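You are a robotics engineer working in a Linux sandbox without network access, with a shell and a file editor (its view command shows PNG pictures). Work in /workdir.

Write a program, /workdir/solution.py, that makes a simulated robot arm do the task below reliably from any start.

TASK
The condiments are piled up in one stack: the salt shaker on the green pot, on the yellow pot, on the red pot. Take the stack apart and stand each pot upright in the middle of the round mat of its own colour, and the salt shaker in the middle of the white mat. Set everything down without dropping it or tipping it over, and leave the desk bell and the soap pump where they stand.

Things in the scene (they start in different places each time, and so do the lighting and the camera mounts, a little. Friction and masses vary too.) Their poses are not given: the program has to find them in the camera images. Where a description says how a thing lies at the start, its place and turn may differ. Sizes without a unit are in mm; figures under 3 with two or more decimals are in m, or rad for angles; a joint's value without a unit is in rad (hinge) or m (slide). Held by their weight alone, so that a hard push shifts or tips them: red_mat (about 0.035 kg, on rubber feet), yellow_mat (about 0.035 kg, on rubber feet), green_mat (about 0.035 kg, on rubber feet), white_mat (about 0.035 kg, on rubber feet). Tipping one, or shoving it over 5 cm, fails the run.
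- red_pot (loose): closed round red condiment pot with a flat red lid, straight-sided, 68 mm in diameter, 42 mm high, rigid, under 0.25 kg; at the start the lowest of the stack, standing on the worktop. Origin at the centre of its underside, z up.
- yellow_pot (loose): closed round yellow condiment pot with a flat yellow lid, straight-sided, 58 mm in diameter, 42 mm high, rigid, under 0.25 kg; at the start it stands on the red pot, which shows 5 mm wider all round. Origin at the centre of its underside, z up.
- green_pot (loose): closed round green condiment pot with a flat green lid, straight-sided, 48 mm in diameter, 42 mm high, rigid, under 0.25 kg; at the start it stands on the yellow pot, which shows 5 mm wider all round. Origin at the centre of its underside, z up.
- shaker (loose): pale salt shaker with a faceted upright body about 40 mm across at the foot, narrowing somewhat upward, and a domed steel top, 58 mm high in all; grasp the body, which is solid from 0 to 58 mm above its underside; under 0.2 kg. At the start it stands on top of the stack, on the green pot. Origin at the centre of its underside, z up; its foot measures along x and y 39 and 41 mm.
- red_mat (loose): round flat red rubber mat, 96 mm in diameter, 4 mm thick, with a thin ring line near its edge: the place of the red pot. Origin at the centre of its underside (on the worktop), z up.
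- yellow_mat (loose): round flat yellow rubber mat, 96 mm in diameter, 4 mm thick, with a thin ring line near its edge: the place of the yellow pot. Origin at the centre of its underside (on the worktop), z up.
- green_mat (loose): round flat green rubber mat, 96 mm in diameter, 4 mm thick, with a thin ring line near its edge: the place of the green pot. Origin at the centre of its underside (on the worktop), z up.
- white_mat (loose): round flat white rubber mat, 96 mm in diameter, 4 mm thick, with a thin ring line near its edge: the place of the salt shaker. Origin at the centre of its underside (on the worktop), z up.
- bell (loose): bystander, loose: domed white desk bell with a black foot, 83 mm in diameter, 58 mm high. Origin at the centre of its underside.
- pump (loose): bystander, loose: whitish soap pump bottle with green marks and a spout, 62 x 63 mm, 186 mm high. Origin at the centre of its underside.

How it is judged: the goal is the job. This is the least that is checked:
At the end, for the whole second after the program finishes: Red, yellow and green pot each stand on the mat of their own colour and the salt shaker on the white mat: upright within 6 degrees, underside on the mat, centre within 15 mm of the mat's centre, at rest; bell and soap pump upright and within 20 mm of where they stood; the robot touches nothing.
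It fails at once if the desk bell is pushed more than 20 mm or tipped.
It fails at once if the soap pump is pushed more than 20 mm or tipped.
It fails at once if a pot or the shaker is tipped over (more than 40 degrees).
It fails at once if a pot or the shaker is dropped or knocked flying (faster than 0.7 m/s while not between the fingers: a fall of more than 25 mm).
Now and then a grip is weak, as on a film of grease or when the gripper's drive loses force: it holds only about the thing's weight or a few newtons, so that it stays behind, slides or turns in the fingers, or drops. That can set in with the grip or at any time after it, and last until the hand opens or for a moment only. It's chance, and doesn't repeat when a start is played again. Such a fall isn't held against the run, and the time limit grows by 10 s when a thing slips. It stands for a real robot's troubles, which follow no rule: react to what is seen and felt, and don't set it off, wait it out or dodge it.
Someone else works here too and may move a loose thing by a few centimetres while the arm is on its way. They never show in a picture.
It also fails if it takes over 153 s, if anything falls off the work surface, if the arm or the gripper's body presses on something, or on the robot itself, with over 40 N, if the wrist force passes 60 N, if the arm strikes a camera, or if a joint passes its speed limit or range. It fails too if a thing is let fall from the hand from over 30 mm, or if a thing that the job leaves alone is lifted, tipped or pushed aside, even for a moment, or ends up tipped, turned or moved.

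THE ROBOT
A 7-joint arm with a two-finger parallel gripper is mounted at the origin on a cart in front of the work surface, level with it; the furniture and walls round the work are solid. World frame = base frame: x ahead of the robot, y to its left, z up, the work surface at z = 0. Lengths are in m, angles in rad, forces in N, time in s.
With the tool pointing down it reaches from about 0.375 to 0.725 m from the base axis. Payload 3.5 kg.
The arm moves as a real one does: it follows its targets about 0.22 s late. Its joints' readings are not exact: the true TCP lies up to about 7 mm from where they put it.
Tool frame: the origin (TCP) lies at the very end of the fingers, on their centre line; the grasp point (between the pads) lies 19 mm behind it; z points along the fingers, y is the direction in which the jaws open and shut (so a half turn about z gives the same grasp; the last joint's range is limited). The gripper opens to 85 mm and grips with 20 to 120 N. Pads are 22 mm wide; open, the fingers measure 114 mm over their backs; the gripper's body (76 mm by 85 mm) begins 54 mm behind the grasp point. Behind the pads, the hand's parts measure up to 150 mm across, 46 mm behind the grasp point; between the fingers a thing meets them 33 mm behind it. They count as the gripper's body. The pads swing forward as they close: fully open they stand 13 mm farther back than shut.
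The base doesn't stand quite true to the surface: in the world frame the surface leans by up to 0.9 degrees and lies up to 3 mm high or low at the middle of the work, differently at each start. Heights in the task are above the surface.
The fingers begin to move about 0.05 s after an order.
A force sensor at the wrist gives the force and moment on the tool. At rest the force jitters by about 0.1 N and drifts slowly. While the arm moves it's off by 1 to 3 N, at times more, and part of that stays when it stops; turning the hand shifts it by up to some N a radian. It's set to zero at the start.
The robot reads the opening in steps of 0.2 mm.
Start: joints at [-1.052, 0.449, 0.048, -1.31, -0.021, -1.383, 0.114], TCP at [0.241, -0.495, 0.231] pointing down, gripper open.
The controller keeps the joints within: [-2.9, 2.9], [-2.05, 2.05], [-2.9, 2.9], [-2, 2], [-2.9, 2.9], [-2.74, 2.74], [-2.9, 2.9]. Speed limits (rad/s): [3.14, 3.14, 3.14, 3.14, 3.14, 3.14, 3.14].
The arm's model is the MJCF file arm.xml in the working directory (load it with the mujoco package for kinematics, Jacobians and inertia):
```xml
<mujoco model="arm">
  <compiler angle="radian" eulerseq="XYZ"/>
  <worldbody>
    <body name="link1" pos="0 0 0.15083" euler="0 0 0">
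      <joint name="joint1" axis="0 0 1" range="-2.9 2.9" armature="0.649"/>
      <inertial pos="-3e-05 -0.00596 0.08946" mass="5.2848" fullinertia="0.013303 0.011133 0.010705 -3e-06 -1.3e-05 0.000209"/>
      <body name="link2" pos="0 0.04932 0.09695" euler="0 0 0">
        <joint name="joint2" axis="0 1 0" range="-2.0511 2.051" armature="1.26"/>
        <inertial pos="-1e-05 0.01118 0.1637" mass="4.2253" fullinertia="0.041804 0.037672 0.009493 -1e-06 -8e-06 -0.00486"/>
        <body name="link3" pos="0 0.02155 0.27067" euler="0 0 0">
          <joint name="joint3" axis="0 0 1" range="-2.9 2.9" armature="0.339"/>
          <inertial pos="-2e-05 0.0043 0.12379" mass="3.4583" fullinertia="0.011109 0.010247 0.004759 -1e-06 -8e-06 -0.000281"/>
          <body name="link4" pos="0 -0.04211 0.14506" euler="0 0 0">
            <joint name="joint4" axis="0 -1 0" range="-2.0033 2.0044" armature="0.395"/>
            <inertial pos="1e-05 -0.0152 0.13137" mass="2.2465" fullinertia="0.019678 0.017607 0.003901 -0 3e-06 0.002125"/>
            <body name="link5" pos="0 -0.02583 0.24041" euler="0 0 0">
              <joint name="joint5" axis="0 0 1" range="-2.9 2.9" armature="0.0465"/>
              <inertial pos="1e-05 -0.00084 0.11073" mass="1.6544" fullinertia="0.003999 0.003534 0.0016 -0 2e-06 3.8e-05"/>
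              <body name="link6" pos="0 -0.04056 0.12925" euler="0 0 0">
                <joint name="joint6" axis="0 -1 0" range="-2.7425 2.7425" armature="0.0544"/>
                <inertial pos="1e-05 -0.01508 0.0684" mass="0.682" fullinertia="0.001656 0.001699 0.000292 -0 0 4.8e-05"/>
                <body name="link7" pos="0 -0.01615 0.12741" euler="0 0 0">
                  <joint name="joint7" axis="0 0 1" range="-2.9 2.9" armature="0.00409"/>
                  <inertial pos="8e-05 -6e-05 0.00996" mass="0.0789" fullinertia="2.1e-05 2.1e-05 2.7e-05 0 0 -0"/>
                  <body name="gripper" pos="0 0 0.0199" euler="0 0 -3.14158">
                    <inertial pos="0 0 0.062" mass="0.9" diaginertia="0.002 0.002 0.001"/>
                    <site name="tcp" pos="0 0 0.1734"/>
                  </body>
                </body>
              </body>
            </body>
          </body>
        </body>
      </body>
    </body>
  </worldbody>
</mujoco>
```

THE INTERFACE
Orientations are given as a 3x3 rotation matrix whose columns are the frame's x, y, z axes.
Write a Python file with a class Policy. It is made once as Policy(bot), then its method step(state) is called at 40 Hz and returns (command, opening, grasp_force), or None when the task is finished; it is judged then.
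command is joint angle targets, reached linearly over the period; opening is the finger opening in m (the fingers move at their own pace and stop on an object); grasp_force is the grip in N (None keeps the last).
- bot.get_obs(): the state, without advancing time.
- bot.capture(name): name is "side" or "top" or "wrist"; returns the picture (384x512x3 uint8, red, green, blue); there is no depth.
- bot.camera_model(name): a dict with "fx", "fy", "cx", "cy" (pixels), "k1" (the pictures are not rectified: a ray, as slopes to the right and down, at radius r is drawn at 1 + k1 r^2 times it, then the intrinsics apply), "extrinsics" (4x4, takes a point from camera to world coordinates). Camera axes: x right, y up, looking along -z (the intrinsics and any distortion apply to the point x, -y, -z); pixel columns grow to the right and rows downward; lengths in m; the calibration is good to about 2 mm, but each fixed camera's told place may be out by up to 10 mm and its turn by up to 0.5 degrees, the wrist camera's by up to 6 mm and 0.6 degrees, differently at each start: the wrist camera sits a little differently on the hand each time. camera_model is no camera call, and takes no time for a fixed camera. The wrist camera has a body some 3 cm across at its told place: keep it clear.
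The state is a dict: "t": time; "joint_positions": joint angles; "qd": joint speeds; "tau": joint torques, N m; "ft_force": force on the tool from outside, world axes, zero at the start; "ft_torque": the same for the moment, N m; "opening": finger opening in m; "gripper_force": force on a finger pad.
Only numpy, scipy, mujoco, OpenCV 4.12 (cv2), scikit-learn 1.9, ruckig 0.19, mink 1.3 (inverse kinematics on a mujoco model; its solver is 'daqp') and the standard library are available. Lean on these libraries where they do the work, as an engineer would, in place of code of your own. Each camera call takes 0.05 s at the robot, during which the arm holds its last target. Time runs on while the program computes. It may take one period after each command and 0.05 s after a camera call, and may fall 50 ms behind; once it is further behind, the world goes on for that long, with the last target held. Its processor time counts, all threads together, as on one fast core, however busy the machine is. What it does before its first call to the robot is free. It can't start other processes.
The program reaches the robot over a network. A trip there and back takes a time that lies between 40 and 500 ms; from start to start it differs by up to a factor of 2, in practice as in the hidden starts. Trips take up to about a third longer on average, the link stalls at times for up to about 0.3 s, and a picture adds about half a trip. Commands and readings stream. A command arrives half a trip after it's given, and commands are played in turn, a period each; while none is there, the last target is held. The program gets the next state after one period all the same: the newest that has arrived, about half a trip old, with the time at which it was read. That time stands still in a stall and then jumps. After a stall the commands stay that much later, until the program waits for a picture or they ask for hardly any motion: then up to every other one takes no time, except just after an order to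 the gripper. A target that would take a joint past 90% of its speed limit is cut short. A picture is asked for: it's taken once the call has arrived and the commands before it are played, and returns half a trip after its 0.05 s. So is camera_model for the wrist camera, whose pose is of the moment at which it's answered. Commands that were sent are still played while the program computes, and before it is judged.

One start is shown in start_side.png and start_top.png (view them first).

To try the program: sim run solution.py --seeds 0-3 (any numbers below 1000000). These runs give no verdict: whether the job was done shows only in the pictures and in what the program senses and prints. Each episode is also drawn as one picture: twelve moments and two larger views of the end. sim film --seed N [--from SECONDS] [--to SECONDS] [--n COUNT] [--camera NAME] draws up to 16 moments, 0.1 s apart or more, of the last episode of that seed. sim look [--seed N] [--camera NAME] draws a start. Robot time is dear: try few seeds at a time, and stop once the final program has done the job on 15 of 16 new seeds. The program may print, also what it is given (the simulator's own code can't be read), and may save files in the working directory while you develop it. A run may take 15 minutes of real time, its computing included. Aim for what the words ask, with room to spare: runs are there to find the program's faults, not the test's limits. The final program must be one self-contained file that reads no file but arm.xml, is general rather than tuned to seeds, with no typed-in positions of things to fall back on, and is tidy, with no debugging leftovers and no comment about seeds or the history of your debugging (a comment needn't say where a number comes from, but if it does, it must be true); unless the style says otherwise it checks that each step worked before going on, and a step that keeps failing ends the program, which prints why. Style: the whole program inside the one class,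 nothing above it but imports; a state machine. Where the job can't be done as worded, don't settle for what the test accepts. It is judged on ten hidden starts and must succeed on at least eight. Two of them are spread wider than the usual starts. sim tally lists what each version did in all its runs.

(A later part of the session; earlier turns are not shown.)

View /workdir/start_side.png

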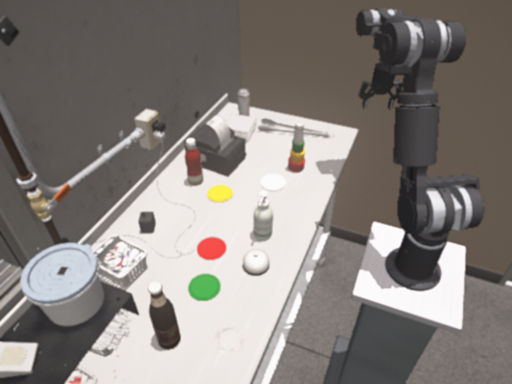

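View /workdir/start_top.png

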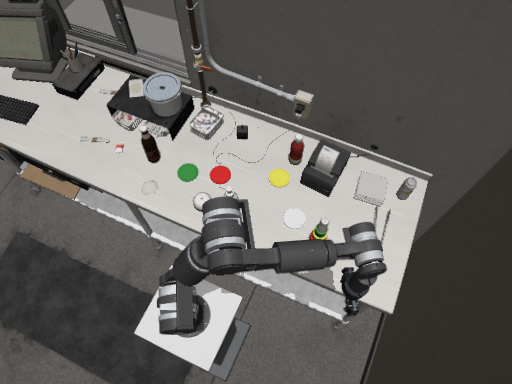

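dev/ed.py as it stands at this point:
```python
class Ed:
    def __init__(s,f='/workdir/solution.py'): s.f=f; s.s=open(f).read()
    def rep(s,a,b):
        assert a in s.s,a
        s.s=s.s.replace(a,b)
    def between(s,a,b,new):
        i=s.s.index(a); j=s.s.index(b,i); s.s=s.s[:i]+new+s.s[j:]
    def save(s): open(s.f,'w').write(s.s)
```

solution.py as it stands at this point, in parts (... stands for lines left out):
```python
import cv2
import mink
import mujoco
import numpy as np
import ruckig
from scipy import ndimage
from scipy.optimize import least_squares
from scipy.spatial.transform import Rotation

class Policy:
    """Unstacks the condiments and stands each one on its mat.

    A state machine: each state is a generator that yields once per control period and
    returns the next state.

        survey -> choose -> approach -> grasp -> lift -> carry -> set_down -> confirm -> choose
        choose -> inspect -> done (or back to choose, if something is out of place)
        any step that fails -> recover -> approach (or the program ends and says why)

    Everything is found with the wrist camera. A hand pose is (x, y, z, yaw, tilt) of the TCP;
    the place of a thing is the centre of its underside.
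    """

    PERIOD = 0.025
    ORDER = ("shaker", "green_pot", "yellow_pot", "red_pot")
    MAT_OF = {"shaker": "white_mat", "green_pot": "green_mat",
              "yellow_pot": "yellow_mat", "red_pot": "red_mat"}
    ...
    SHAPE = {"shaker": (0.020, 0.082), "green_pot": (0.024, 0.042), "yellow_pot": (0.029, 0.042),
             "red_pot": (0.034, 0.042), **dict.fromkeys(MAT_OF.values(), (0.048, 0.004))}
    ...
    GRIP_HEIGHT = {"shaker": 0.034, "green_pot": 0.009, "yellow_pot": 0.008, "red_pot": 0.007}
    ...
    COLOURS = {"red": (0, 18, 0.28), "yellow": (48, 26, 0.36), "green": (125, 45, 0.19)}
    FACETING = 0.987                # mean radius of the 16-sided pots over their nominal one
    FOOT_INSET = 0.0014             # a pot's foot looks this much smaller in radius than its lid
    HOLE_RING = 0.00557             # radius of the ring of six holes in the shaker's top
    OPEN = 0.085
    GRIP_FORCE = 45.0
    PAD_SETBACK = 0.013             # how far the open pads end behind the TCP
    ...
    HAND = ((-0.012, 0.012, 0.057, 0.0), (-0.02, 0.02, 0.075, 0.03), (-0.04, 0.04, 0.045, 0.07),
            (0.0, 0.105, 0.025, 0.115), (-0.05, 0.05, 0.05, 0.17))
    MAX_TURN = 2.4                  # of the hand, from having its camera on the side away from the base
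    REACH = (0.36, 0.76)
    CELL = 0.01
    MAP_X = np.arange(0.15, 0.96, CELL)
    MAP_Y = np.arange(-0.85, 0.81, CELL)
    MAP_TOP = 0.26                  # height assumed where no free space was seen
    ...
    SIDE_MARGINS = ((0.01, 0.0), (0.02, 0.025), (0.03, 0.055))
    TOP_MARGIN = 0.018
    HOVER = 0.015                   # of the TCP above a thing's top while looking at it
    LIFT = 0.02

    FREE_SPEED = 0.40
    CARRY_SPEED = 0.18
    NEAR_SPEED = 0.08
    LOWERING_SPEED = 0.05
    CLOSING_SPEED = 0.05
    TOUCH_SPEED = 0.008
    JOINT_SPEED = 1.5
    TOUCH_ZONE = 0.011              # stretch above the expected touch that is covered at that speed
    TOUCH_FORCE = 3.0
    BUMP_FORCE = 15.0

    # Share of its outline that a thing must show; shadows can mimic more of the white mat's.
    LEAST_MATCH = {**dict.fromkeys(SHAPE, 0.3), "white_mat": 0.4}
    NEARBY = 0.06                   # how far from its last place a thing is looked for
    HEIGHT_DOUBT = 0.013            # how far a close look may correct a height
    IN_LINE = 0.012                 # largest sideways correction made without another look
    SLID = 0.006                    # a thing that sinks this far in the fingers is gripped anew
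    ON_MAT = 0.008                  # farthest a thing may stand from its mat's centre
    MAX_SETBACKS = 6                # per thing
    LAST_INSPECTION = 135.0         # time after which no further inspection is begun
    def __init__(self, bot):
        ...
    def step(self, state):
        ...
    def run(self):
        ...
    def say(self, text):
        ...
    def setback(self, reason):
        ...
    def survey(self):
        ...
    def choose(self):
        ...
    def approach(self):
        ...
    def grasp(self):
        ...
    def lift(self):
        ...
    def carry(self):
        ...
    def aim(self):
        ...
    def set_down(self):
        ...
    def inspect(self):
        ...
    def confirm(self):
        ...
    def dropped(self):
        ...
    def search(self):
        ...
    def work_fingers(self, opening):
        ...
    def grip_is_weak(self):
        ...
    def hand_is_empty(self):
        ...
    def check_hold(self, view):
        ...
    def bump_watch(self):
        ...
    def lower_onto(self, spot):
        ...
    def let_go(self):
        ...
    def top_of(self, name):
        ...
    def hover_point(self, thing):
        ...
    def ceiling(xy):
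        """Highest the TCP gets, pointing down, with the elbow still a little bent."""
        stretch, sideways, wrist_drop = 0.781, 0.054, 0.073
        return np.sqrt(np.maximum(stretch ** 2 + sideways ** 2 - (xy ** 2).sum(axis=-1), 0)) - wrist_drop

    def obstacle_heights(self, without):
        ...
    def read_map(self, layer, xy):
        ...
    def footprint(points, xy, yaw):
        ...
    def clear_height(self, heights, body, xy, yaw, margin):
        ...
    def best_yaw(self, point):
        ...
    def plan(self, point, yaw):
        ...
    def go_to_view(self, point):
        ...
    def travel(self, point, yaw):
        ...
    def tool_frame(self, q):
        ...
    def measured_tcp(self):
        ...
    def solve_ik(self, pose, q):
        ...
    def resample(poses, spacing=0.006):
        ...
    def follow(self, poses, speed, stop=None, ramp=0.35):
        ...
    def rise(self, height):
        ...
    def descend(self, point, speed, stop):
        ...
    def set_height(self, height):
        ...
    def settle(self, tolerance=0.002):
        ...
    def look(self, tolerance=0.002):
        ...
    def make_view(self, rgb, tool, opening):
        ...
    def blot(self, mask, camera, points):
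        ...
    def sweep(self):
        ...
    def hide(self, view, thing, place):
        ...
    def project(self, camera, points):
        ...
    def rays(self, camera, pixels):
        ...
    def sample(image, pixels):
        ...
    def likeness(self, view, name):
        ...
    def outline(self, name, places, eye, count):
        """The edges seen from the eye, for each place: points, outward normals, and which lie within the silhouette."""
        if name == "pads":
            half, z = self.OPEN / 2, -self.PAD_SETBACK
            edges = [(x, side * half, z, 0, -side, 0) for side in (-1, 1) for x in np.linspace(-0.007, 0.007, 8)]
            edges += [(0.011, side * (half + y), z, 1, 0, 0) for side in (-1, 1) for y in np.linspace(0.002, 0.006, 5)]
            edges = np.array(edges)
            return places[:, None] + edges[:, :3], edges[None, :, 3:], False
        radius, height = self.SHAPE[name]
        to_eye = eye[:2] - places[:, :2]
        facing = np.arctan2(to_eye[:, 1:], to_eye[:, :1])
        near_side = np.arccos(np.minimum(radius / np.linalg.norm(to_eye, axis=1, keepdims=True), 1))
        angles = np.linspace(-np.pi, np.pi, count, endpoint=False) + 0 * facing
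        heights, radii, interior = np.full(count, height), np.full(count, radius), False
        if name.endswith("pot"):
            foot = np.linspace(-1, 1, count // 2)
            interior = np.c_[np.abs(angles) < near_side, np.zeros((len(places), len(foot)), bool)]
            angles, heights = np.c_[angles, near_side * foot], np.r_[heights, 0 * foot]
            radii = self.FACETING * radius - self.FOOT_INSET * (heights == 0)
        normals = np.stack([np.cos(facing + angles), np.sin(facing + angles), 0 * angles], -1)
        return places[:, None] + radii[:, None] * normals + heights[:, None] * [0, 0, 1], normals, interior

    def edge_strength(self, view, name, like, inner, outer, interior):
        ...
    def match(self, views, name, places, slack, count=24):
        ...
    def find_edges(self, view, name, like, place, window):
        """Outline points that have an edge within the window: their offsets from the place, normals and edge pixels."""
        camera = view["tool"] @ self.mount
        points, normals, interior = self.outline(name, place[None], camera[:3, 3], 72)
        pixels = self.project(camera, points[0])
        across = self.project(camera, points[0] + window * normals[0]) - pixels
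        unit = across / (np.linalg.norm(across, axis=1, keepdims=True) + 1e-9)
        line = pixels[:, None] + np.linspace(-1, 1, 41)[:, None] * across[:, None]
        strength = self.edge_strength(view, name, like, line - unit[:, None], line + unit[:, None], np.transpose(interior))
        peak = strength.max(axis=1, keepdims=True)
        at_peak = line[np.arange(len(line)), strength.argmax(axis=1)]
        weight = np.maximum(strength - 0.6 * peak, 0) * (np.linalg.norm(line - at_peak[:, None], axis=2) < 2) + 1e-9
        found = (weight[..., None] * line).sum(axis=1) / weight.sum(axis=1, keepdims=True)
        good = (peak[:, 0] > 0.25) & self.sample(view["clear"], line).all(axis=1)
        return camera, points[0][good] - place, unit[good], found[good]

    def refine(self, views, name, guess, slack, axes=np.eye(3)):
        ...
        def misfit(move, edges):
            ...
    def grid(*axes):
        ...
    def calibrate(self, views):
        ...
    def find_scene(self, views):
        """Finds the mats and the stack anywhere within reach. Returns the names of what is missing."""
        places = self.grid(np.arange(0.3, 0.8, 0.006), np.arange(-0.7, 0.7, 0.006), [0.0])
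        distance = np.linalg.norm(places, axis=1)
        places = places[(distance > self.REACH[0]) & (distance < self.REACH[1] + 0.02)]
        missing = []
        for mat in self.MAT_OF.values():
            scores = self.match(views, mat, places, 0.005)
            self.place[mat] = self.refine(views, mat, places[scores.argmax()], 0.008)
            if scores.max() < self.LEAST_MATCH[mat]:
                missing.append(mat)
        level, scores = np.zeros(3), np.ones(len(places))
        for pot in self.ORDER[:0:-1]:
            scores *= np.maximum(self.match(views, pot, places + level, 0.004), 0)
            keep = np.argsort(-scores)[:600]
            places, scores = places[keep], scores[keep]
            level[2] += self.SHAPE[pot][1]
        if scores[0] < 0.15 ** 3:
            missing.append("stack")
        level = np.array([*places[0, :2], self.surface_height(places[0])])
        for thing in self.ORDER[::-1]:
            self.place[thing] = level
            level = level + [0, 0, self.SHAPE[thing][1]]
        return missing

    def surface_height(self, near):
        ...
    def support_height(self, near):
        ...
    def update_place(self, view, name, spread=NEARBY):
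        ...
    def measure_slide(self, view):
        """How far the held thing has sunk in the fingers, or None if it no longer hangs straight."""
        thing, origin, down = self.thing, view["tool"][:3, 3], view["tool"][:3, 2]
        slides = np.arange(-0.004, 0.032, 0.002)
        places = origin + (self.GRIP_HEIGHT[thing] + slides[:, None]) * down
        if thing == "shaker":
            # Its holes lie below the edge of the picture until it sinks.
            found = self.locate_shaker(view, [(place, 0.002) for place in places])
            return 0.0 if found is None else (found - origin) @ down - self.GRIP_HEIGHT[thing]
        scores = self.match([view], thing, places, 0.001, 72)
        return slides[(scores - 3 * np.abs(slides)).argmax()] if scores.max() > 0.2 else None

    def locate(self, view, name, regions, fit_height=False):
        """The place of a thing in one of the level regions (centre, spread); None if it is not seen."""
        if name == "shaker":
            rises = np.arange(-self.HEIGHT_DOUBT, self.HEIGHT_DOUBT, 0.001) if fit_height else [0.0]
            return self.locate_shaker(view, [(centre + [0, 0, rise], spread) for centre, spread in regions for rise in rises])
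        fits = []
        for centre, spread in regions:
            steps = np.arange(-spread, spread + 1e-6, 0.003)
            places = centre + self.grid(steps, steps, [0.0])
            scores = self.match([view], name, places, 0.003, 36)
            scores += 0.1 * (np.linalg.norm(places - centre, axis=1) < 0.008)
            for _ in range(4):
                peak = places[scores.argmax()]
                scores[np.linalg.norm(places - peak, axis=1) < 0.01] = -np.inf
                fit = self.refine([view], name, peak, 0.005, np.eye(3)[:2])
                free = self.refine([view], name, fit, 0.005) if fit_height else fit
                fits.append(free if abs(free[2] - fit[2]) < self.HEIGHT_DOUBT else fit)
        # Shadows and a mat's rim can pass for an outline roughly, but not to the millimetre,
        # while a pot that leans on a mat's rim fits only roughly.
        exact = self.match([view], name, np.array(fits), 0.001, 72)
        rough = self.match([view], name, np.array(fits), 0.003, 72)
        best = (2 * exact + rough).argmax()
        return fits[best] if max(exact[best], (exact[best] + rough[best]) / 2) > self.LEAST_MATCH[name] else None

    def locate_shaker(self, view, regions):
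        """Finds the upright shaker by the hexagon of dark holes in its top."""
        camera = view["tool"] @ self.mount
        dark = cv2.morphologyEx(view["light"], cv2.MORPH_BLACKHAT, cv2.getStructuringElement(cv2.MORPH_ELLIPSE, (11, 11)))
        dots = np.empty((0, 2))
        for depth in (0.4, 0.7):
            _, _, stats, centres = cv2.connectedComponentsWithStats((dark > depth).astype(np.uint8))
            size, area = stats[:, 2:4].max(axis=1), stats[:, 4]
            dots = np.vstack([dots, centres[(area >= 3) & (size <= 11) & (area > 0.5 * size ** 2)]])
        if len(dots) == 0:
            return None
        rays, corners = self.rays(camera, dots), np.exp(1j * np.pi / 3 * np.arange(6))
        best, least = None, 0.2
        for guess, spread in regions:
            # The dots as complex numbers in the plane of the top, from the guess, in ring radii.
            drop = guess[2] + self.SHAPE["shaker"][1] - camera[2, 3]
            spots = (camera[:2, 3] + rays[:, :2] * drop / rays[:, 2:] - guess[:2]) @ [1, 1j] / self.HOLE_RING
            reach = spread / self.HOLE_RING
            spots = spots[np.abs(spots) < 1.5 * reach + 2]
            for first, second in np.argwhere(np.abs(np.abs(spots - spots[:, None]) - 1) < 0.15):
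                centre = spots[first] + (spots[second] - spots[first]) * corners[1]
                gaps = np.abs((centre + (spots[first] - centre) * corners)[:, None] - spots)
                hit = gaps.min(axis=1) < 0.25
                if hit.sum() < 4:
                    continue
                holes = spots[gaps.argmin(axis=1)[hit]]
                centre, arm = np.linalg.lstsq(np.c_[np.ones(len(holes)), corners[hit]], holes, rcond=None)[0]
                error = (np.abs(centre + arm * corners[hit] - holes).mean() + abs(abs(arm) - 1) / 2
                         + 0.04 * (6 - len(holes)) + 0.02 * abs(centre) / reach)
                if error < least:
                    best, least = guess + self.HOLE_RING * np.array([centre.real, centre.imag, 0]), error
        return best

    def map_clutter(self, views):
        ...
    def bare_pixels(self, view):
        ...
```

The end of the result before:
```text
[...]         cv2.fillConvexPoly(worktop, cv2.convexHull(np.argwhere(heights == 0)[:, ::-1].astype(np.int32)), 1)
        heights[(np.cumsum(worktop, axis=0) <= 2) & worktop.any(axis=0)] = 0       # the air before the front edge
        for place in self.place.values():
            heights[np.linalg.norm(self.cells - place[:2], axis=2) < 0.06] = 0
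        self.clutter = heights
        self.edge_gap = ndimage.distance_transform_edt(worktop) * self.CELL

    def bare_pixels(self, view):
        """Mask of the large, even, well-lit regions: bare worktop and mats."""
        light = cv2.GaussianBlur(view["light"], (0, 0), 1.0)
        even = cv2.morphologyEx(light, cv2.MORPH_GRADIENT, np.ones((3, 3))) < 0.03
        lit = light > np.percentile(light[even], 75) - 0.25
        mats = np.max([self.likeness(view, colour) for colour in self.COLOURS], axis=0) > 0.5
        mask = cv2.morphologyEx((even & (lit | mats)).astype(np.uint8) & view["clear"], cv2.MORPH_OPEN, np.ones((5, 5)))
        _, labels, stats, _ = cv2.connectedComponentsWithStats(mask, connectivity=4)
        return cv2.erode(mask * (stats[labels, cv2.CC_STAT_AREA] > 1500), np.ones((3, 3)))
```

```bash
cd /workdir/dev; python - <<'E'
from ed import Ed
e=Ed()
e.between("        survey -> choose","    Everything is found",'''        survey -> choose -> approach -> grasp -> lift -> carry -> aim -> set_down -> confirm -> choose
        with everything placed: choose -> inspect -> confirm -> choose -> end
        a poor grip or placing leads back to approach, a moved mat back to carry,
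        a lost thing through dropped and search to approach;
        a step that keeps failing ends the program, which prints why.

''')
e.rep('''    TOUCH_SPEED = 0.008
    JOINT_SPEED = 1.5
    TOUCH_ZONE = 0.011              # stretch above the expected touch that is covered at that speed
''','''    JOINT_SPEED = 1.5
    TOUCH_SPEED = 0.008
    TOUCH_ZONE = 0.011              # stretch above the expected touch that is covered at TOUCH_SPEED
''')
e.rep("# Its holes lie below the edge of the picture until it sinks.","# Its holes may lie beyond the edge of the picture until it sinks.")
e.rep('''            return self.locate_shaker(view, [(centre + [0, 0, rise], spread) for centre, spread in regions for rise in rises])''',
'''            levels = [(centre + [0, 0, rise], spread) for centre, spread in regions for rise in rises]
            return self.locate_shaker(view, levels)''')
e.rep('''        dark = cv2.morphologyEx(view["light"], cv2.MORPH_BLACKHAT, cv2.getStructuringElement(cv2.MORPH_ELLIPSE, (11, 11)))''',
'''        disc = cv2.getStructuringElement(cv2.MORPH_ELLIPSE, (11, 11))
        dark = cv2.morphologyEx(view["light"], cv2.MORPH_BLACKHAT, disc)''')
e.rep('''        strength = self.edge_strength(view, name, like, line - unit[:, None], line + unit[:, None], np.transpose(interior))''',
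'''        inner, outer = line - unit[:, None], line + unit[:, None]
        strength = self.edge_strength(view, name, like, inner, outer, np.transpose(interior))''')
e.rep('"""Outline points that have an edge within the window: their offsets from the place, normals and edge pixels."""','"""Outline points with an edge within the window: their offsets from the place, normals and edge pixels."""')
e.rep('"""The edges seen from the eye, for each place: points, outward normals, and which lie within the silhouette."""','"""Edges seen from the eye, for each place: points, outward normals, and which are inside the silhouette."""')
e.rep("        level, scores = np.zeros(3)","        # The stack is where the three pots, from the bottom up, all show their outlines.\n        level, scores = np.zeros(3)")
e.rep("        stretch, sideways, wrist_drop = 0.781, 0.054, 0.073\n","        # Shoulder to wrist; the arm's offset to the side; wrist to TCP less the shoulder's height.\n        stretch, sideways, wrist_drop = 0.781, 0.054, 0.073\n")
e.save()
E
cd ..; awk 'length>120{print FILENAME": "FNR}' solution.py; sed -n 312,660p solution.py
```

```bash
cd /workdir; sim run solution.py --seeds 100-105 | grep -v "on its mat, [012]\."
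```

```text
            found = self.locate(view, thing, [(ground, 0.14), *stack_top])
            if found is not None:
                if found[2] < ground[2] + 0.02:
                    found[2] = self.support_height(found)
                self.place[thing] = found
                return self.approach
        raise RuntimeError(f"cannot find the {thing} standing upright")

    # ------------------------------------------------------------------ hand

    def work_fingers(self, opening):
        """Opens or shuts the fingers and waits until they are there or have stopped on something."""
        self.opening = opening
        readings = {}
        for _ in range(round(2.5 / self.PERIOD)):
            yield
            readings[self.obs["t"]] = now = self.obs["opening"]
            recent = list(readings.values())[-8:]
            squeezing = opening < now and self.obs["gripper_force"] > 1
            if abs(now - opening) < 0.001 or squeezing and len(recent) == 8 and np.ptp(recent) < 0.0005:
                return

    def grip_is_weak(self):
        return self.obs["gripper_force"] < self.GRIP_FORCE / 2

    def hand_is_empty(self):
        return self.obs["opening"] < self.grip_width - 0.012

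    def check_hold(self, view):
        """Whether the thing still sits as it was gripped. Notes how low it may now hang."""
        slide = self.measure_slide(view)
        self.held = self.GRIP_HEIGHT[self.thing] + (self.LIFT if slide is None else max(slide, 0))
        return slide is not None and slide < self.SLID

    def bump_watch(self):
        """A test for a force well beyond the present one."""
        before = np.array(self.obs["ft_force"])
        return lambda: np.linalg.norm(self.obs["ft_force"] - before) > self.BUMP_FORCE

    def lower_onto(self, spot):
        """Lowers the held thing onto the spot, the last stretch slowly and by feel. False if it is lost."""
        slow_from = min(spot[2] + self.held + self.TOUCH_ZONE, self.pose[2])
        lowest = spot[2] + self.GRIP_HEIGHT[self.thing] - 0.007
        bumped = self.bump_watch()
        yield from self.descend([*spot[:2], slow_from], self.LOWERING_SPEED, lambda: bumped() or self.grip_is_weak())
        yield from self.settle(0.003)
        forces = []
        for _ in range(4):
            forces.append(self.obs["ft_force"][2])
            yield
        hanging, last_reading = np.mean(forces), None
        while self.pose[2] > lowest and np.mean(forces[-2:]) - hanging < self.TOUCH_FORCE and not self.hand_is_empty():
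            if self.obs["t"] != last_reading:       # no moving blind while the link stalls
                last_reading = self.obs["t"]
                self.set_height(self.pose[2] - self.TOUCH_SPEED * self.PERIOD)
            yield
            forces.append(self.obs["ft_force"][2])
        self.set_height(self.measured_tcp()[2])
        self.place[self.thing], self.held = np.array([*self.pose[:2], spot[2]]), None
        return not self.hand_is_empty()

    def let_go(self):
        """Opens the hand and draws it up clear of the thing."""
        yield from self.work_fingers(self.OPEN)
        if self.obs["opening"] < self.OPEN - 0.005:
            raise RuntimeError("the fingers do not open")
        yield from self.rise(self.hover_point(self.thing)[2])

    # ------------------------------------------------------------------ planning

    def top_of(self, name):
        return self.place[name] + [0, 0, self.SHAPE[name][1]]

    def hover_point(self, thing):
        return self.top_of(thing) + [0, 0, self.HOVER]

    @staticmethod
    def ceiling(xy):
        """Highest the TCP gets, pointing down, with the elbow still a little bent."""
        # Shoulder to wrist; the arm's offset to the side; wrist to TCP less the shoulder's height.
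        stretch, sideways, wrist_drop = 0.781, 0.054, 0.073
        return np.sqrt(np.maximum(stretch ** 2 + sideways ** 2 - (xy ** 2).sum(axis=-1), 0)) - wrist_drop

    def obstacle_heights(self, without):
        heights = self.clutter.copy()
        for thing in self.ORDER:
            if thing != without:
                covered = np.linalg.norm(self.cells - self.place[thing][:2], axis=2) < self.SHAPE[thing][0] + 0.003
                heights[covered] = np.maximum(heights[covered], self.top_of(thing)[2])
        return heights

    def read_map(self, layer, xy):
        index = np.rint((xy - self.cells[0, 0]) / self.CELL).astype(int)
        return layer[index[..., 0].clip(0, layer.shape[0] - 1), index[..., 1].clip(0, layer.shape[1] - 1)]

    @staticmethod
    def footprint(points, xy, yaw):
        """Where points of the hand lie on the map for each place and yaw of the TCP."""
        cos, sin = np.cos(yaw)[..., None], np.sin(yaw)[..., None]
        return xy[..., None, :] + np.stack([cos * points[:, 0] - sin * points[:, 1],
                                            sin * points[:, 0] + cos * points[:, 1]], -1)

    def clear_height(self, heights, body, xy, yaw, margin):
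        """Lowest TCP height at which the points of the body pass over all that is within the margin."""
        disc = cv2.getStructuringElement(cv2.MORPH_ELLIPSE, (2 * round(margin / self.CELL) + 1,) * 2)
        below = self.read_map(cv2.dilate(heights, disc), self.footprint(body, xy, yaw))
        return (below - body[:, 2]).max(axis=-1) + self.TOP_MARGIN

    def best_yaw(self, point):
        """The yaw that leaves the hand most room with the TCP at the point, without needless turning."""
        heights = self.obstacle_heights(without=self.thing)
        turns = np.linspace(-self.MAX_TURN, self.MAX_TURN, 33)
        yaws = np.arctan2(point[1], point[0]) + turns
        cost = 0.003 * np.abs(yaws - self.pose[3]) + 0.003 * np.abs(turns)
        for level in np.unique(self.hand[:, 2]):
            room = ndimage.distance_transform_edt(heights <= max(point[2] + level, 0.02)) * self.CELL
            part = self.footprint(self.hand[self.hand[:, 2] == level], point[:2], yaws)
            gaps = self.read_map(room, part)
            cost += np.maximum(0.06 - gaps.min(axis=1), 0) ** 2 / 0.02 + (gaps == 0).mean(axis=1)
        return yaws[cost.argmin()]

    def plan(self, point, yaw):
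        """Poses to the point along the cheapest of a family of curves, each as low as the map allows."""
        carrying = self.held is not None
        body, floor = self.hand, min(point[2], self.pose[2])
        if carrying:
            angles, radius = np.linspace(0, 2 * np.pi, 12, endpoint=False), self.SHAPE[self.thing][0]
            rim = np.c_[radius * np.cos(angles), radius * np.sin(angles), np.full(12, -self.held)]
            body, floor = np.vstack([body, rim]), point[2]
        heights = self.obstacle_heights(without=self.thing if carrying else None)

        start, chord = self.pose[:2], point[:2] - self.pose[:2]
        length = np.linalg.norm(chord) + 1e-6
        u = np.linspace(0, 1, 48)
        bends = self.grid(*[np.linspace(-1, 1, 11) * min(0.35, 1.2 * length)] * 2)
        sideways = bends @ [3 * u * (1 - u) ** 2, 3 * u ** 2 * (1 - u)]
        xy = start + u[:, None] * chord + sideways[..., None] * [-chord[1] / length, chord[0] / length]
        yaws = self.pose[3] + u * u * (3 - 2 * u) * (yaw - self.pose[3])
        from_ends = np.minimum(np.linalg.norm(xy - start, axis=2), np.linalg.norm(xy - point[:2], axis=2))
        needed = np.full(from_ends.shape, floor)
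        for margin, beyond in self.SIDE_MARGINS:
            clear = self.clear_height(heights, body, xy, yaws, margin)
            needed = np.where(from_ends >= beyond, np.maximum(needed, clear), needed)
        needed[:, 0], needed[:, -1] = np.maximum(needed[:, 0], self.pose[2]), np.maximum(needed[:, -1], point[2])

        steps = np.linalg.norm(np.diff(xy, axis=1, prepend=xy[:, :1]), axis=2)
        along = np.cumsum(steps, axis=1)
        z = (needed[:, None] - 1.5 * np.abs(along[:, None] - along[..., None])).max(axis=2)
        distance = np.linalg.norm(xy, axis=2)
        strain = (np.maximum(needed - self.ceiling(xy), 0) + np.maximum(0.41 - distance, 0)
                  + np.maximum(distance - 0.72, 0))
        price = 1 + 500 * strain
        if carrying:
            price += 30 * (z - floor) + 200 * np.maximum(0.08 - self.read_map(self.edge_gap, xy), 0)
        best = ((price * steps).sum(axis=1) + np.abs(np.diff(z, axis=1)).sum(axis=1)).argmin()

        poses = np.c_[xy[best], z[best], yaws, 0 * u]
        poses = np.vstack([poses, [*point, yaw, 0]])
        poses[:, 2] = np.minimum(poses[:, 2], self.ceiling(poses[:, :2]))
        poses = np.pad(self.resample([self.pose, *poses]), ((8, 8), (0, 0)), "reflect", reflect_type="odd")
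        return ndimage.gaussian_filter1d(poses, 1.5, axis=0)[9:-8]

    def go_to_view(self, point):
        """Moves over the point for a look, higher if the hand needs that. False if it cannot get high enough."""
        yaw = self.best_yaw(point)
        clear = self.clear_height(self.obstacle_heights(without=None), self.hand, point[:2], yaw, 0.01)
        if clear > self.ceiling(point[:2]):
            return False
        return (yield from self.travel(np.array([*point[:2], max(point[2], clear)]), yaw))

    def travel(self, point, yaw):
        """Moves the TCP to the point, round or over what is in the way. False if the load is lost."""
        if not self.REACH[0] < np.hypot(*point[:2]) < self.REACH[1]:
            raise RuntimeError(f"the {self.thing} or its mat is out of reach")
        carrying, bumped = self.held is not None, self.bump_watch()
        arrived = yield from self.follow(self.plan(point, yaw), self.CARRY_SPEED if carrying else self.FREE_SPEED,
                                         lambda: bumped() or carrying and self.hand_is_empty())
        if not arrived and not (carrying and self.hand_is_empty()):
            yield from self.rise(self.pose[2] + 0.02)
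            raise RuntimeError("the hand ran into something that is not on the map")
        return arrived

    # ------------------------------------------------------------------ motion

    def tool_frame(self, q):
        self.arm.update(np.asarray(q))
        return self.arm.get_transform_frame_to_world("tcp", "site").as_matrix()

    def measured_tcp(self):
        return self.tool_frame(self.obs["joint_positions"])[:3, 3]

    def solve_ik(self, pose, q):
        turn = Rotation.from_euler("ZYX", [pose[3], -pose[4], np.pi]).as_matrix()
        self.tcp_task.set_target(mink.SE3.from_rotation_and_translation(mink.SO3.from_matrix(turn), pose[:3]))
        self.arm.update(q)
        for _ in range(3):
            move = mink.solve_ik(self.arm, [self.tcp_task, self.elbow_task], 1.0, "daqp", 2e-4, limits=self.limits)
            self.arm.integrate_inplace(move, 1.0)
        return self.arm.q.copy()

    @staticmethod
    def resample(poses, spacing=0.006):
        """Evenly spaced poses along a polyline; a radian of turn counts as 0.1 m."""
        poses = np.asarray(poses, float)
        steps = np.linalg.norm(np.diff(poses, axis=0) * [1, 1, 1, 0.1, 0.1], axis=1)
        along = np.r_[0, np.cumsum(steps + 1e-9)]
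        marks = np.linspace(0, along[-1], int(along[-1] / spacing) + 2)
        return np.stack([np.interp(marks, along, column) for column in poses.T], -1)

    def follow(self, poses, speed, stop=None, ramp=0.35):
        """Moves through the poses. Returns False if stop() cut the move short."""
        path = self.resample([self.pose, *poses])
        joints = [self.q]
        for pose in path[1:]:
            joints.append(self.solve_ik(pose, joints[-1]))
        joints = np.array(joints)
        pace = np.maximum(np.linalg.norm(np.diff(path[:, :3], axis=0), axis=1) / speed,
                          np.abs(np.diff(joints, axis=0)).max(axis=1) / self.JOINT_SPEED)
        marks = np.r_[0, np.cumsum(ndimage.maximum_filter1d(pace, 3) + 1e-6)]
        table = np.hstack([path, joints]).T

        goal, now = ruckig.InputParameter(1), ruckig.OutputParameter(1)
        goal.target_position = [marks[-1]]
        goal.max_velocity, goal.max_acceleration, goal.max_jerk = [1.0], [1 / ramp], [8 / ramp]
        clock, status = ruckig.Ruckig(1, self.PERIOD), ruckig.Result.Working
        while status == ruckig.Result.Working:
            if stop is not None and stop():
                return False
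            status = clock.update(goal, now)
            now.pass_to_input(goal)
            row = np.array([np.interp(now.new_position[0], marks, column) for column in table])
            self.pose, self.q = row[:5], row[5:]
            yield
        return True

    def rise(self, height):
        height = min(height, self.ceiling(self.pose[:2]))
        if height > self.pose[2]:
            yield from self.follow([[*self.pose[:2], height, *self.pose[3:]]], 2 * self.NEAR_SPEED, ramp=0.2)

    def descend(self, point, speed, stop):
        """Lines up over the point and goes down to it. If stop() cuts that short, holds the height reached."""
        yaw = self.pose[3]
        yield from self.follow([[*point[:2], self.pose[2], yaw, 0]], self.NEAR_SPEED, ramp=0.1)
        arrived = yield from self.follow([[*point, yaw, 0]], speed, stop, ramp=0.2)
        if not arrived:
            self.set_height(self.measured_tcp()[2])
        return arrived

    def set_height(self, height):
        self.pose = np.array([*self.pose[:2], height, *self.pose[3:]])
        self.q = self.solve_ik(self.pose, self.q)

    def settle(self, tolerance=0.002):
        """Waits until the arm has caught up with its target."""
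        for _ in range(round(2.0 / self.PERIOD)):
            yield
            if (np.abs(self.obs["joint_positions"] - self.q).max() < tolerance
                    and np.abs(self.obs["qd"]).max() < 10 * tolerance):
                return

    # ------------------------------------------------------------------ camera

    def look(self, tolerance=0.002):
        """Takes a wrist picture once the arm is still."""
        yield from self.settle(tolerance)
        rgb = self.bot.capture("wrist").astype(np.float32)
        self.obs = self.bot.get_obs()
        return self.make_view(rgb, self.tool_frame(self.obs["joint_positions"]), self.obs["opening"])

    def make_view(self, rgb, tool, opening):
        """A picture with its tool frame, its log brightness and the pixels clear of the fingers."""
        clear = np.ones(rgb.shape[:2], np.uint8)
        for side in (-1, 1):
            corners = [(x, side * (opening / 2 + y), z) for x in (-0.014, 0.014)
                       for y, z in ((-0.001, -0.005), (0.012, -0.005), (-0.001, -0.08), (0.022, -0.06))]
            self.blot(clear, self.mount, np.array(corners))
        # Haze lifts the darkest parts, the black fingers, and would dull every colour and contrast.
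        haze = max(float(np.percentile(rgb[::4, ::4].mean(axis=2), 1)) - 20, 0)
        crisp = np.maximum(rgb - haze, 0)
        return {"rgb": rgb, "tool": tool, "clear": clear, "light": np.log(crisp.mean(axis=2) + 8),
                "hsv": cv2.cvtColor(crisp, cv2.COLOR_RGB2HSV)}

    def blot(self, mask, camera, points):
        """Zeroes the mask over the convex hull of the points."""
        cv2.fillConvexPoly(mask, cv2.convexHull(self.project(camera, points).round().astype(np.int32)), 0)

    def sweep(self):
        """Pictures of the whole work area from well above it: along an outer arc and back along an inner one."""
        stations = [(0.50, 0.38, 0.33, bearing) for bearing in np.linspace(-0.80, 0.60, 5)]
        stations += [(0.39, 0.41, 0.55, bearing) for bearing in np.linspace(0.62, -0.75, 4)]
        views = []
        for distance, height, tilt, bearing in stations:
            pose = [distance * np.cos(bearing), distance * np.sin(bearing), height, bearing, tilt]
            yield from self.follow([pose], self.FREE_SPEED, ramp=0.2)
            views.append((yield from self.look(0.005)))
        return views

    def hide(self, view, thing, place):
        """Marks the pixels that the thing covers as not clear."""
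        radius, height = self.SHAPE[thing]
        angles = np.linspace(0, 2 * np.pi, 24)
        rim = place + (radius + 0.002) * np.c_[np.cos(angles), np.sin(angles), 0 * angles]
        self.blot(view["clear"], view["tool"] @ self.mount, np.vstack([rim, rim + [0, 0, height]]))

    def project(self, camera, points):
        """Pixel columns and rows of points, for a camera pose in the points' frame."""
        local = (points - camera[:3, 3]) @ camera[:3, :3]
        depth = np.maximum(-local[..., 2], 1e-3)
        right, down = local[..., 0] / depth, -local[..., 1] / depth
        stretch = 1 + self.lens["k1"] * np.minimum(right ** 2 + down ** 2, 1.5)
        return np.stack([self.lens["cx"] + self.lens["fx"] * right * stretch,
                         self.lens["cy"] + self.lens["fy"] * down * stretch], -1)

    def rays(self, camera, pixels):
        """Directions of the rays through the pixels."""
        lens = self.lens
        matrix = np.array([[lens["fx"], 0, lens["cx"]], [0, lens["fy"], lens["cy"]], [0, 0, 1]])
        slopes = cv2.undistortPoints(pixels[:, None].astype(float), matrix, np.array([lens["k1"], 0, 0, 0]))[:, 0]
        return np.c_[slopes[:, 0], -slopes[:, 1], -np.ones(len(slopes))] @ camera[:3, :3].T

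    @staticmethod
    def sample(image, pixels):
        """Bilinear values at a 2D array of pixels; zero outside the picture."""
        return cv2.remap(image, pixels.astype(np.float32), None, cv2.INTER_LINEAR)

    # ------------------------------------------------------------------ perception

    def likeness(self, view, name):
        """How well each pixel has the colour of the named thing, from 0 to 1, in sun or shade."""
        hue, saturation = view["hsv"][..., 0], view["hsv"][..., 1]
        colour = name.split("_")[0]
        if colour not in self.COLOURS:
            return np.clip((0.3 - saturation) / 0.1 + 0.5, 0, 1)
        centre, width, least = self.COLOURS[colour]
        off_hue = np.abs((hue - centre + 180) % 360 - 180)
        return np.clip((saturation - least) / 0.1 + 0.5, 0, 1) * np.clip((width - off_hue) / 6 + 0.5, 0, 1)

    def outline(self, name, places, eye, count):
        """Edges seen from the eye, for each place: points, outward normals, and which are inside the silhouette."""
        if name == "pads":
            half, z = self.OPEN / 2, -self.PAD_SETBACK
            edges = [(x, side * half, z, 0, -side, 0) for side in (-1, 1) for x in np.linspace(-0.007, 0.007, 8)]
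            edges += [(0.011, side * (half + y), z, 1, 0, 0) for side in (-1, 1) for y in np.linspace(0.002, 0.006, 5)]
            edges = np.array(edges)
            return places[:, None] + edges[:, :3], edges[None, :, 3:], False
        radius, height = self.SHAPE[name]
        to_eye = eye[:2] - places[:, :2]
        facing = np.arctan2(to_eye[:, 1:], to_eye[:, :1])
```

```text
seed 100: ran (81.88 s, 4.92 s of it while the program computed)
  peaks (forces smoothed over 0.04 s; joint_speed as a share of its limit): {'wrist_N': 15.5, 'joint_speed': 0.4}
  printed:
    [ 40.7 s] green_pot: slid or turned in the fingers, setting it down with extra care
    [ 80.5 s] done: everything was seen standing on its mat
seed 101: ran (76.58 s, 4.85 s of it while the program computed)
  peaks (forces smoothed over 0.04 s; joint_speed as a share of its limit): {'wrist_N': 15.71, 'joint_speed': 0.44}
  printed:
    [ 75.2 s] done: everything was seen standing on its mat
seed 102: ran (88.49 s, 5.16 s of it while the program computed)
  peaks (forces smoothed over 0.04 s; joint_speed as a share of its limit): {'wrist_N': 16.77, 'joint_speed': 0.48}; upsets: ['red_mat was moved 26 mm at 23.5 s']
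  printed:
    [ 72.3 s] red_pot: its mat lies off to the side, lining up again
    [ 87.1 s] done: everything was seen standing on its mat
seed 103: ran (87.11 s, 4.97 s of it while the program computed)
  peaks (forces smoothed over 0.04 s; joint_speed as a share of its limit): {'wrist_N': 11.34, 'joint_speed': 0.49}; upsets: ['red_mat was moved 18 mm at 25.6 s']
  printed:
    [ 72.4 s] red_pot: its mat lies off to the side, lining up again
    [ 85.8 s] done: everything was seen standing on its mat
seed 104: ran (79.08 s, 4.88 s of it while the program computed)
  peaks (forces smoothed over 0.04 s; joint_speed as a share of its limit): {'wrist_N': 17.3, 'joint_speed': 0.48}
  printed:
    [ 77.7 s] done: everything was seen standing on its mat
seed 105: ran (83.14 s, 5.22 s of it while the program computed)
  peaks (forces smoothed over 0.04 s; joint_speed as a share of its limit): {'wrist_N': 13.72, 'joint_speed': 0.48}; upsets: ['red_mat was moved 29 mm at 26.2 s']
  printed:
    [ 69.1 s] red_pot: its mat lies off to the side, lining up again
    [ 81.8 s] done: everything was seen standing on its mat
seed 100 drawn, picture: /workdir/pics/film_30_100.png
seed 101 drawn, picture: /workdir/pics/film_30_101.png
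seed 102 drawn, picture: /workdir/pics/film_30_102.png
seed 103 drawn, picture: /workdir/pics/film_30_103.png
seed 104 drawn, picture: /workdir/pics/film_30_104.png
seed 105 drawn, picture: /workdir/pics/film_30_105.png
6 run
```

View /workdir/pics/film_30_105.png

```bash
cd /workdir; sim run solution.py --seeds 106-110 | grep -v "on its mat, [012]\."
```

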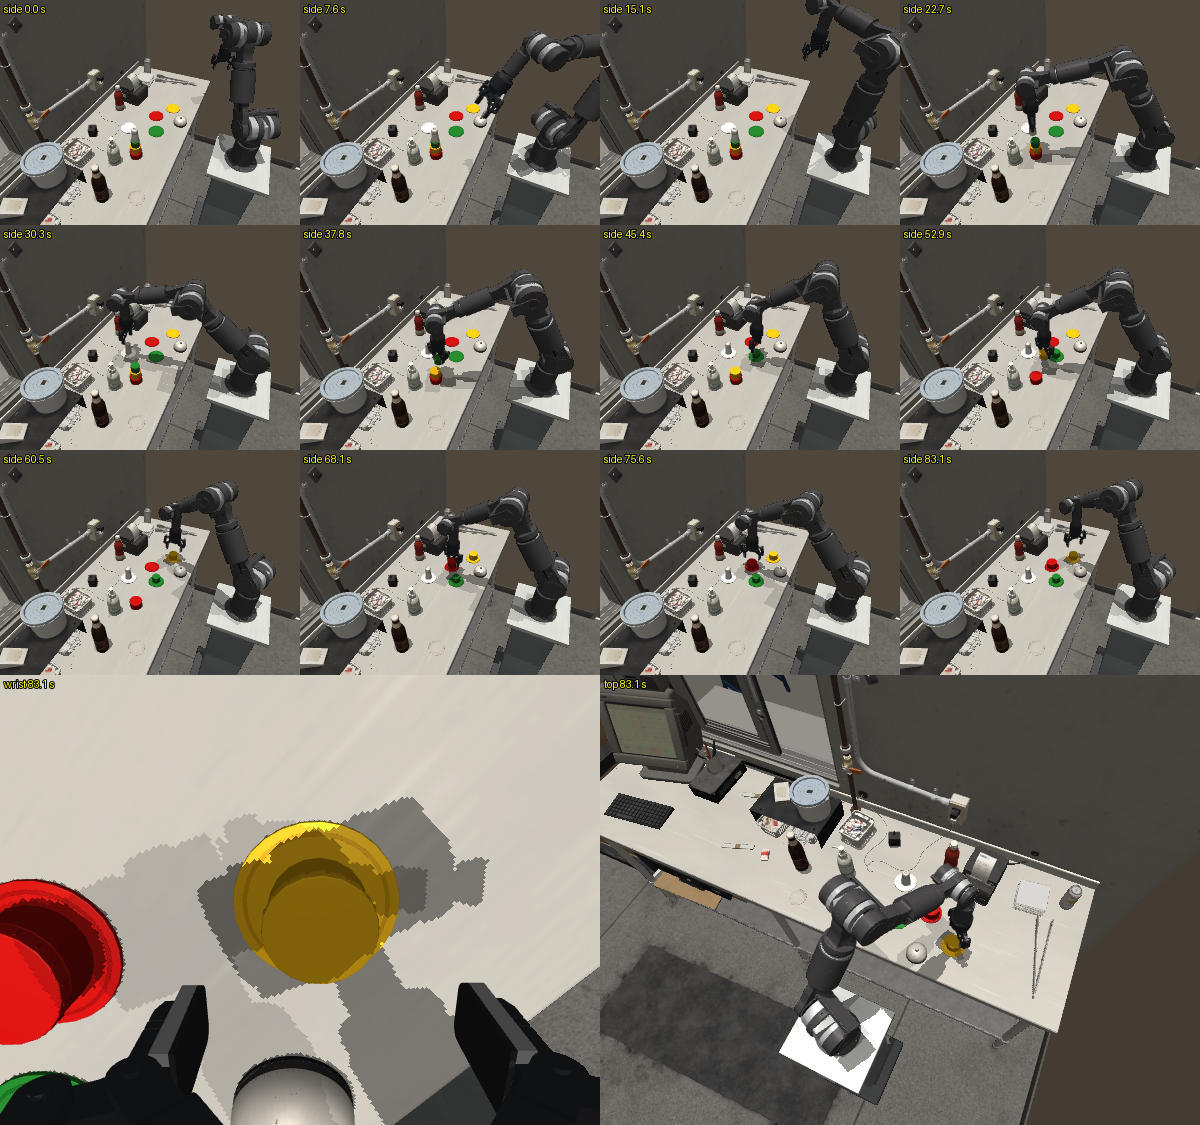

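```text
seed 106: ran (87.47 s, 4.78 s of it while the program computed)
  peaks (forces smoothed over 0.04 s; joint_speed as a share of its limit): {'wrist_N': 14.74, 'joint_speed': 0.48}
  printed:
    [ 86.1 s] done: everything was seen standing on its mat
seed 107: ran (83.56 s, 4.77 s of it while the program computed)
  peaks (forces smoothed over 0.04 s; joint_speed as a share of its limit): {'wrist_N': 14.84, 'joint_speed': 0.48}
  printed:
    [ 82.2 s] done: everything was seen standing on its mat
seed 108: ran (83.39 s, 4.88 s of it while the program computed)
  peaks (forces smoothed over 0.04 s; joint_speed as a share of its limit): {'wrist_N': 14.7, 'joint_speed': 0.48}; upsets: ['red_mat was moved 27 mm at 24.1 s']
  printed:
    [ 68.7 s] red_pot: its mat lies off to the side, lining up again
    [ 82.0 s] done: everything was seen standing on its mat
seed 109: ran (83.93 s, 4.87 s of it while the program computed)
  peaks (forces smoothed over 0.04 s; joint_speed as a share of its limit): {'wrist_N': 15.01, 'joint_speed': 0.48}
  printed:
    [ 17.9 s] shaker: found off to the side, lining up again
    [ 82.6 s] done: everything was seen standing on its mat
seed 110: ran (95.23 s, 4.55 s of it while the program computed)
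  peaks (forces smoothed over 0.04 s; joint_speed as a share of its limit): {'wrist_N': 15.16, 'joint_speed': 0.49}
  printed:
    [ 21.4 s] shaker: not held firmly, gripping it anew
    [ 88.5 s] shaker: on its mat, 3.0 mm from the middle
    [ 93.9 s] done: everything was seen standing on its mat
seed 106 drawn, picture: /workdir/pics/film_35_106.png
seed 107 drawn, picture: /workdir/pics/film_35_107.png
seed 108 drawn, picture: /workdir/pics/film_35_108.png
seed 109 drawn, picture: /workdir/pics/film_35_109.png
seed 110 drawn, picture: /workdir/pics/film_35_110.png
5 run
```

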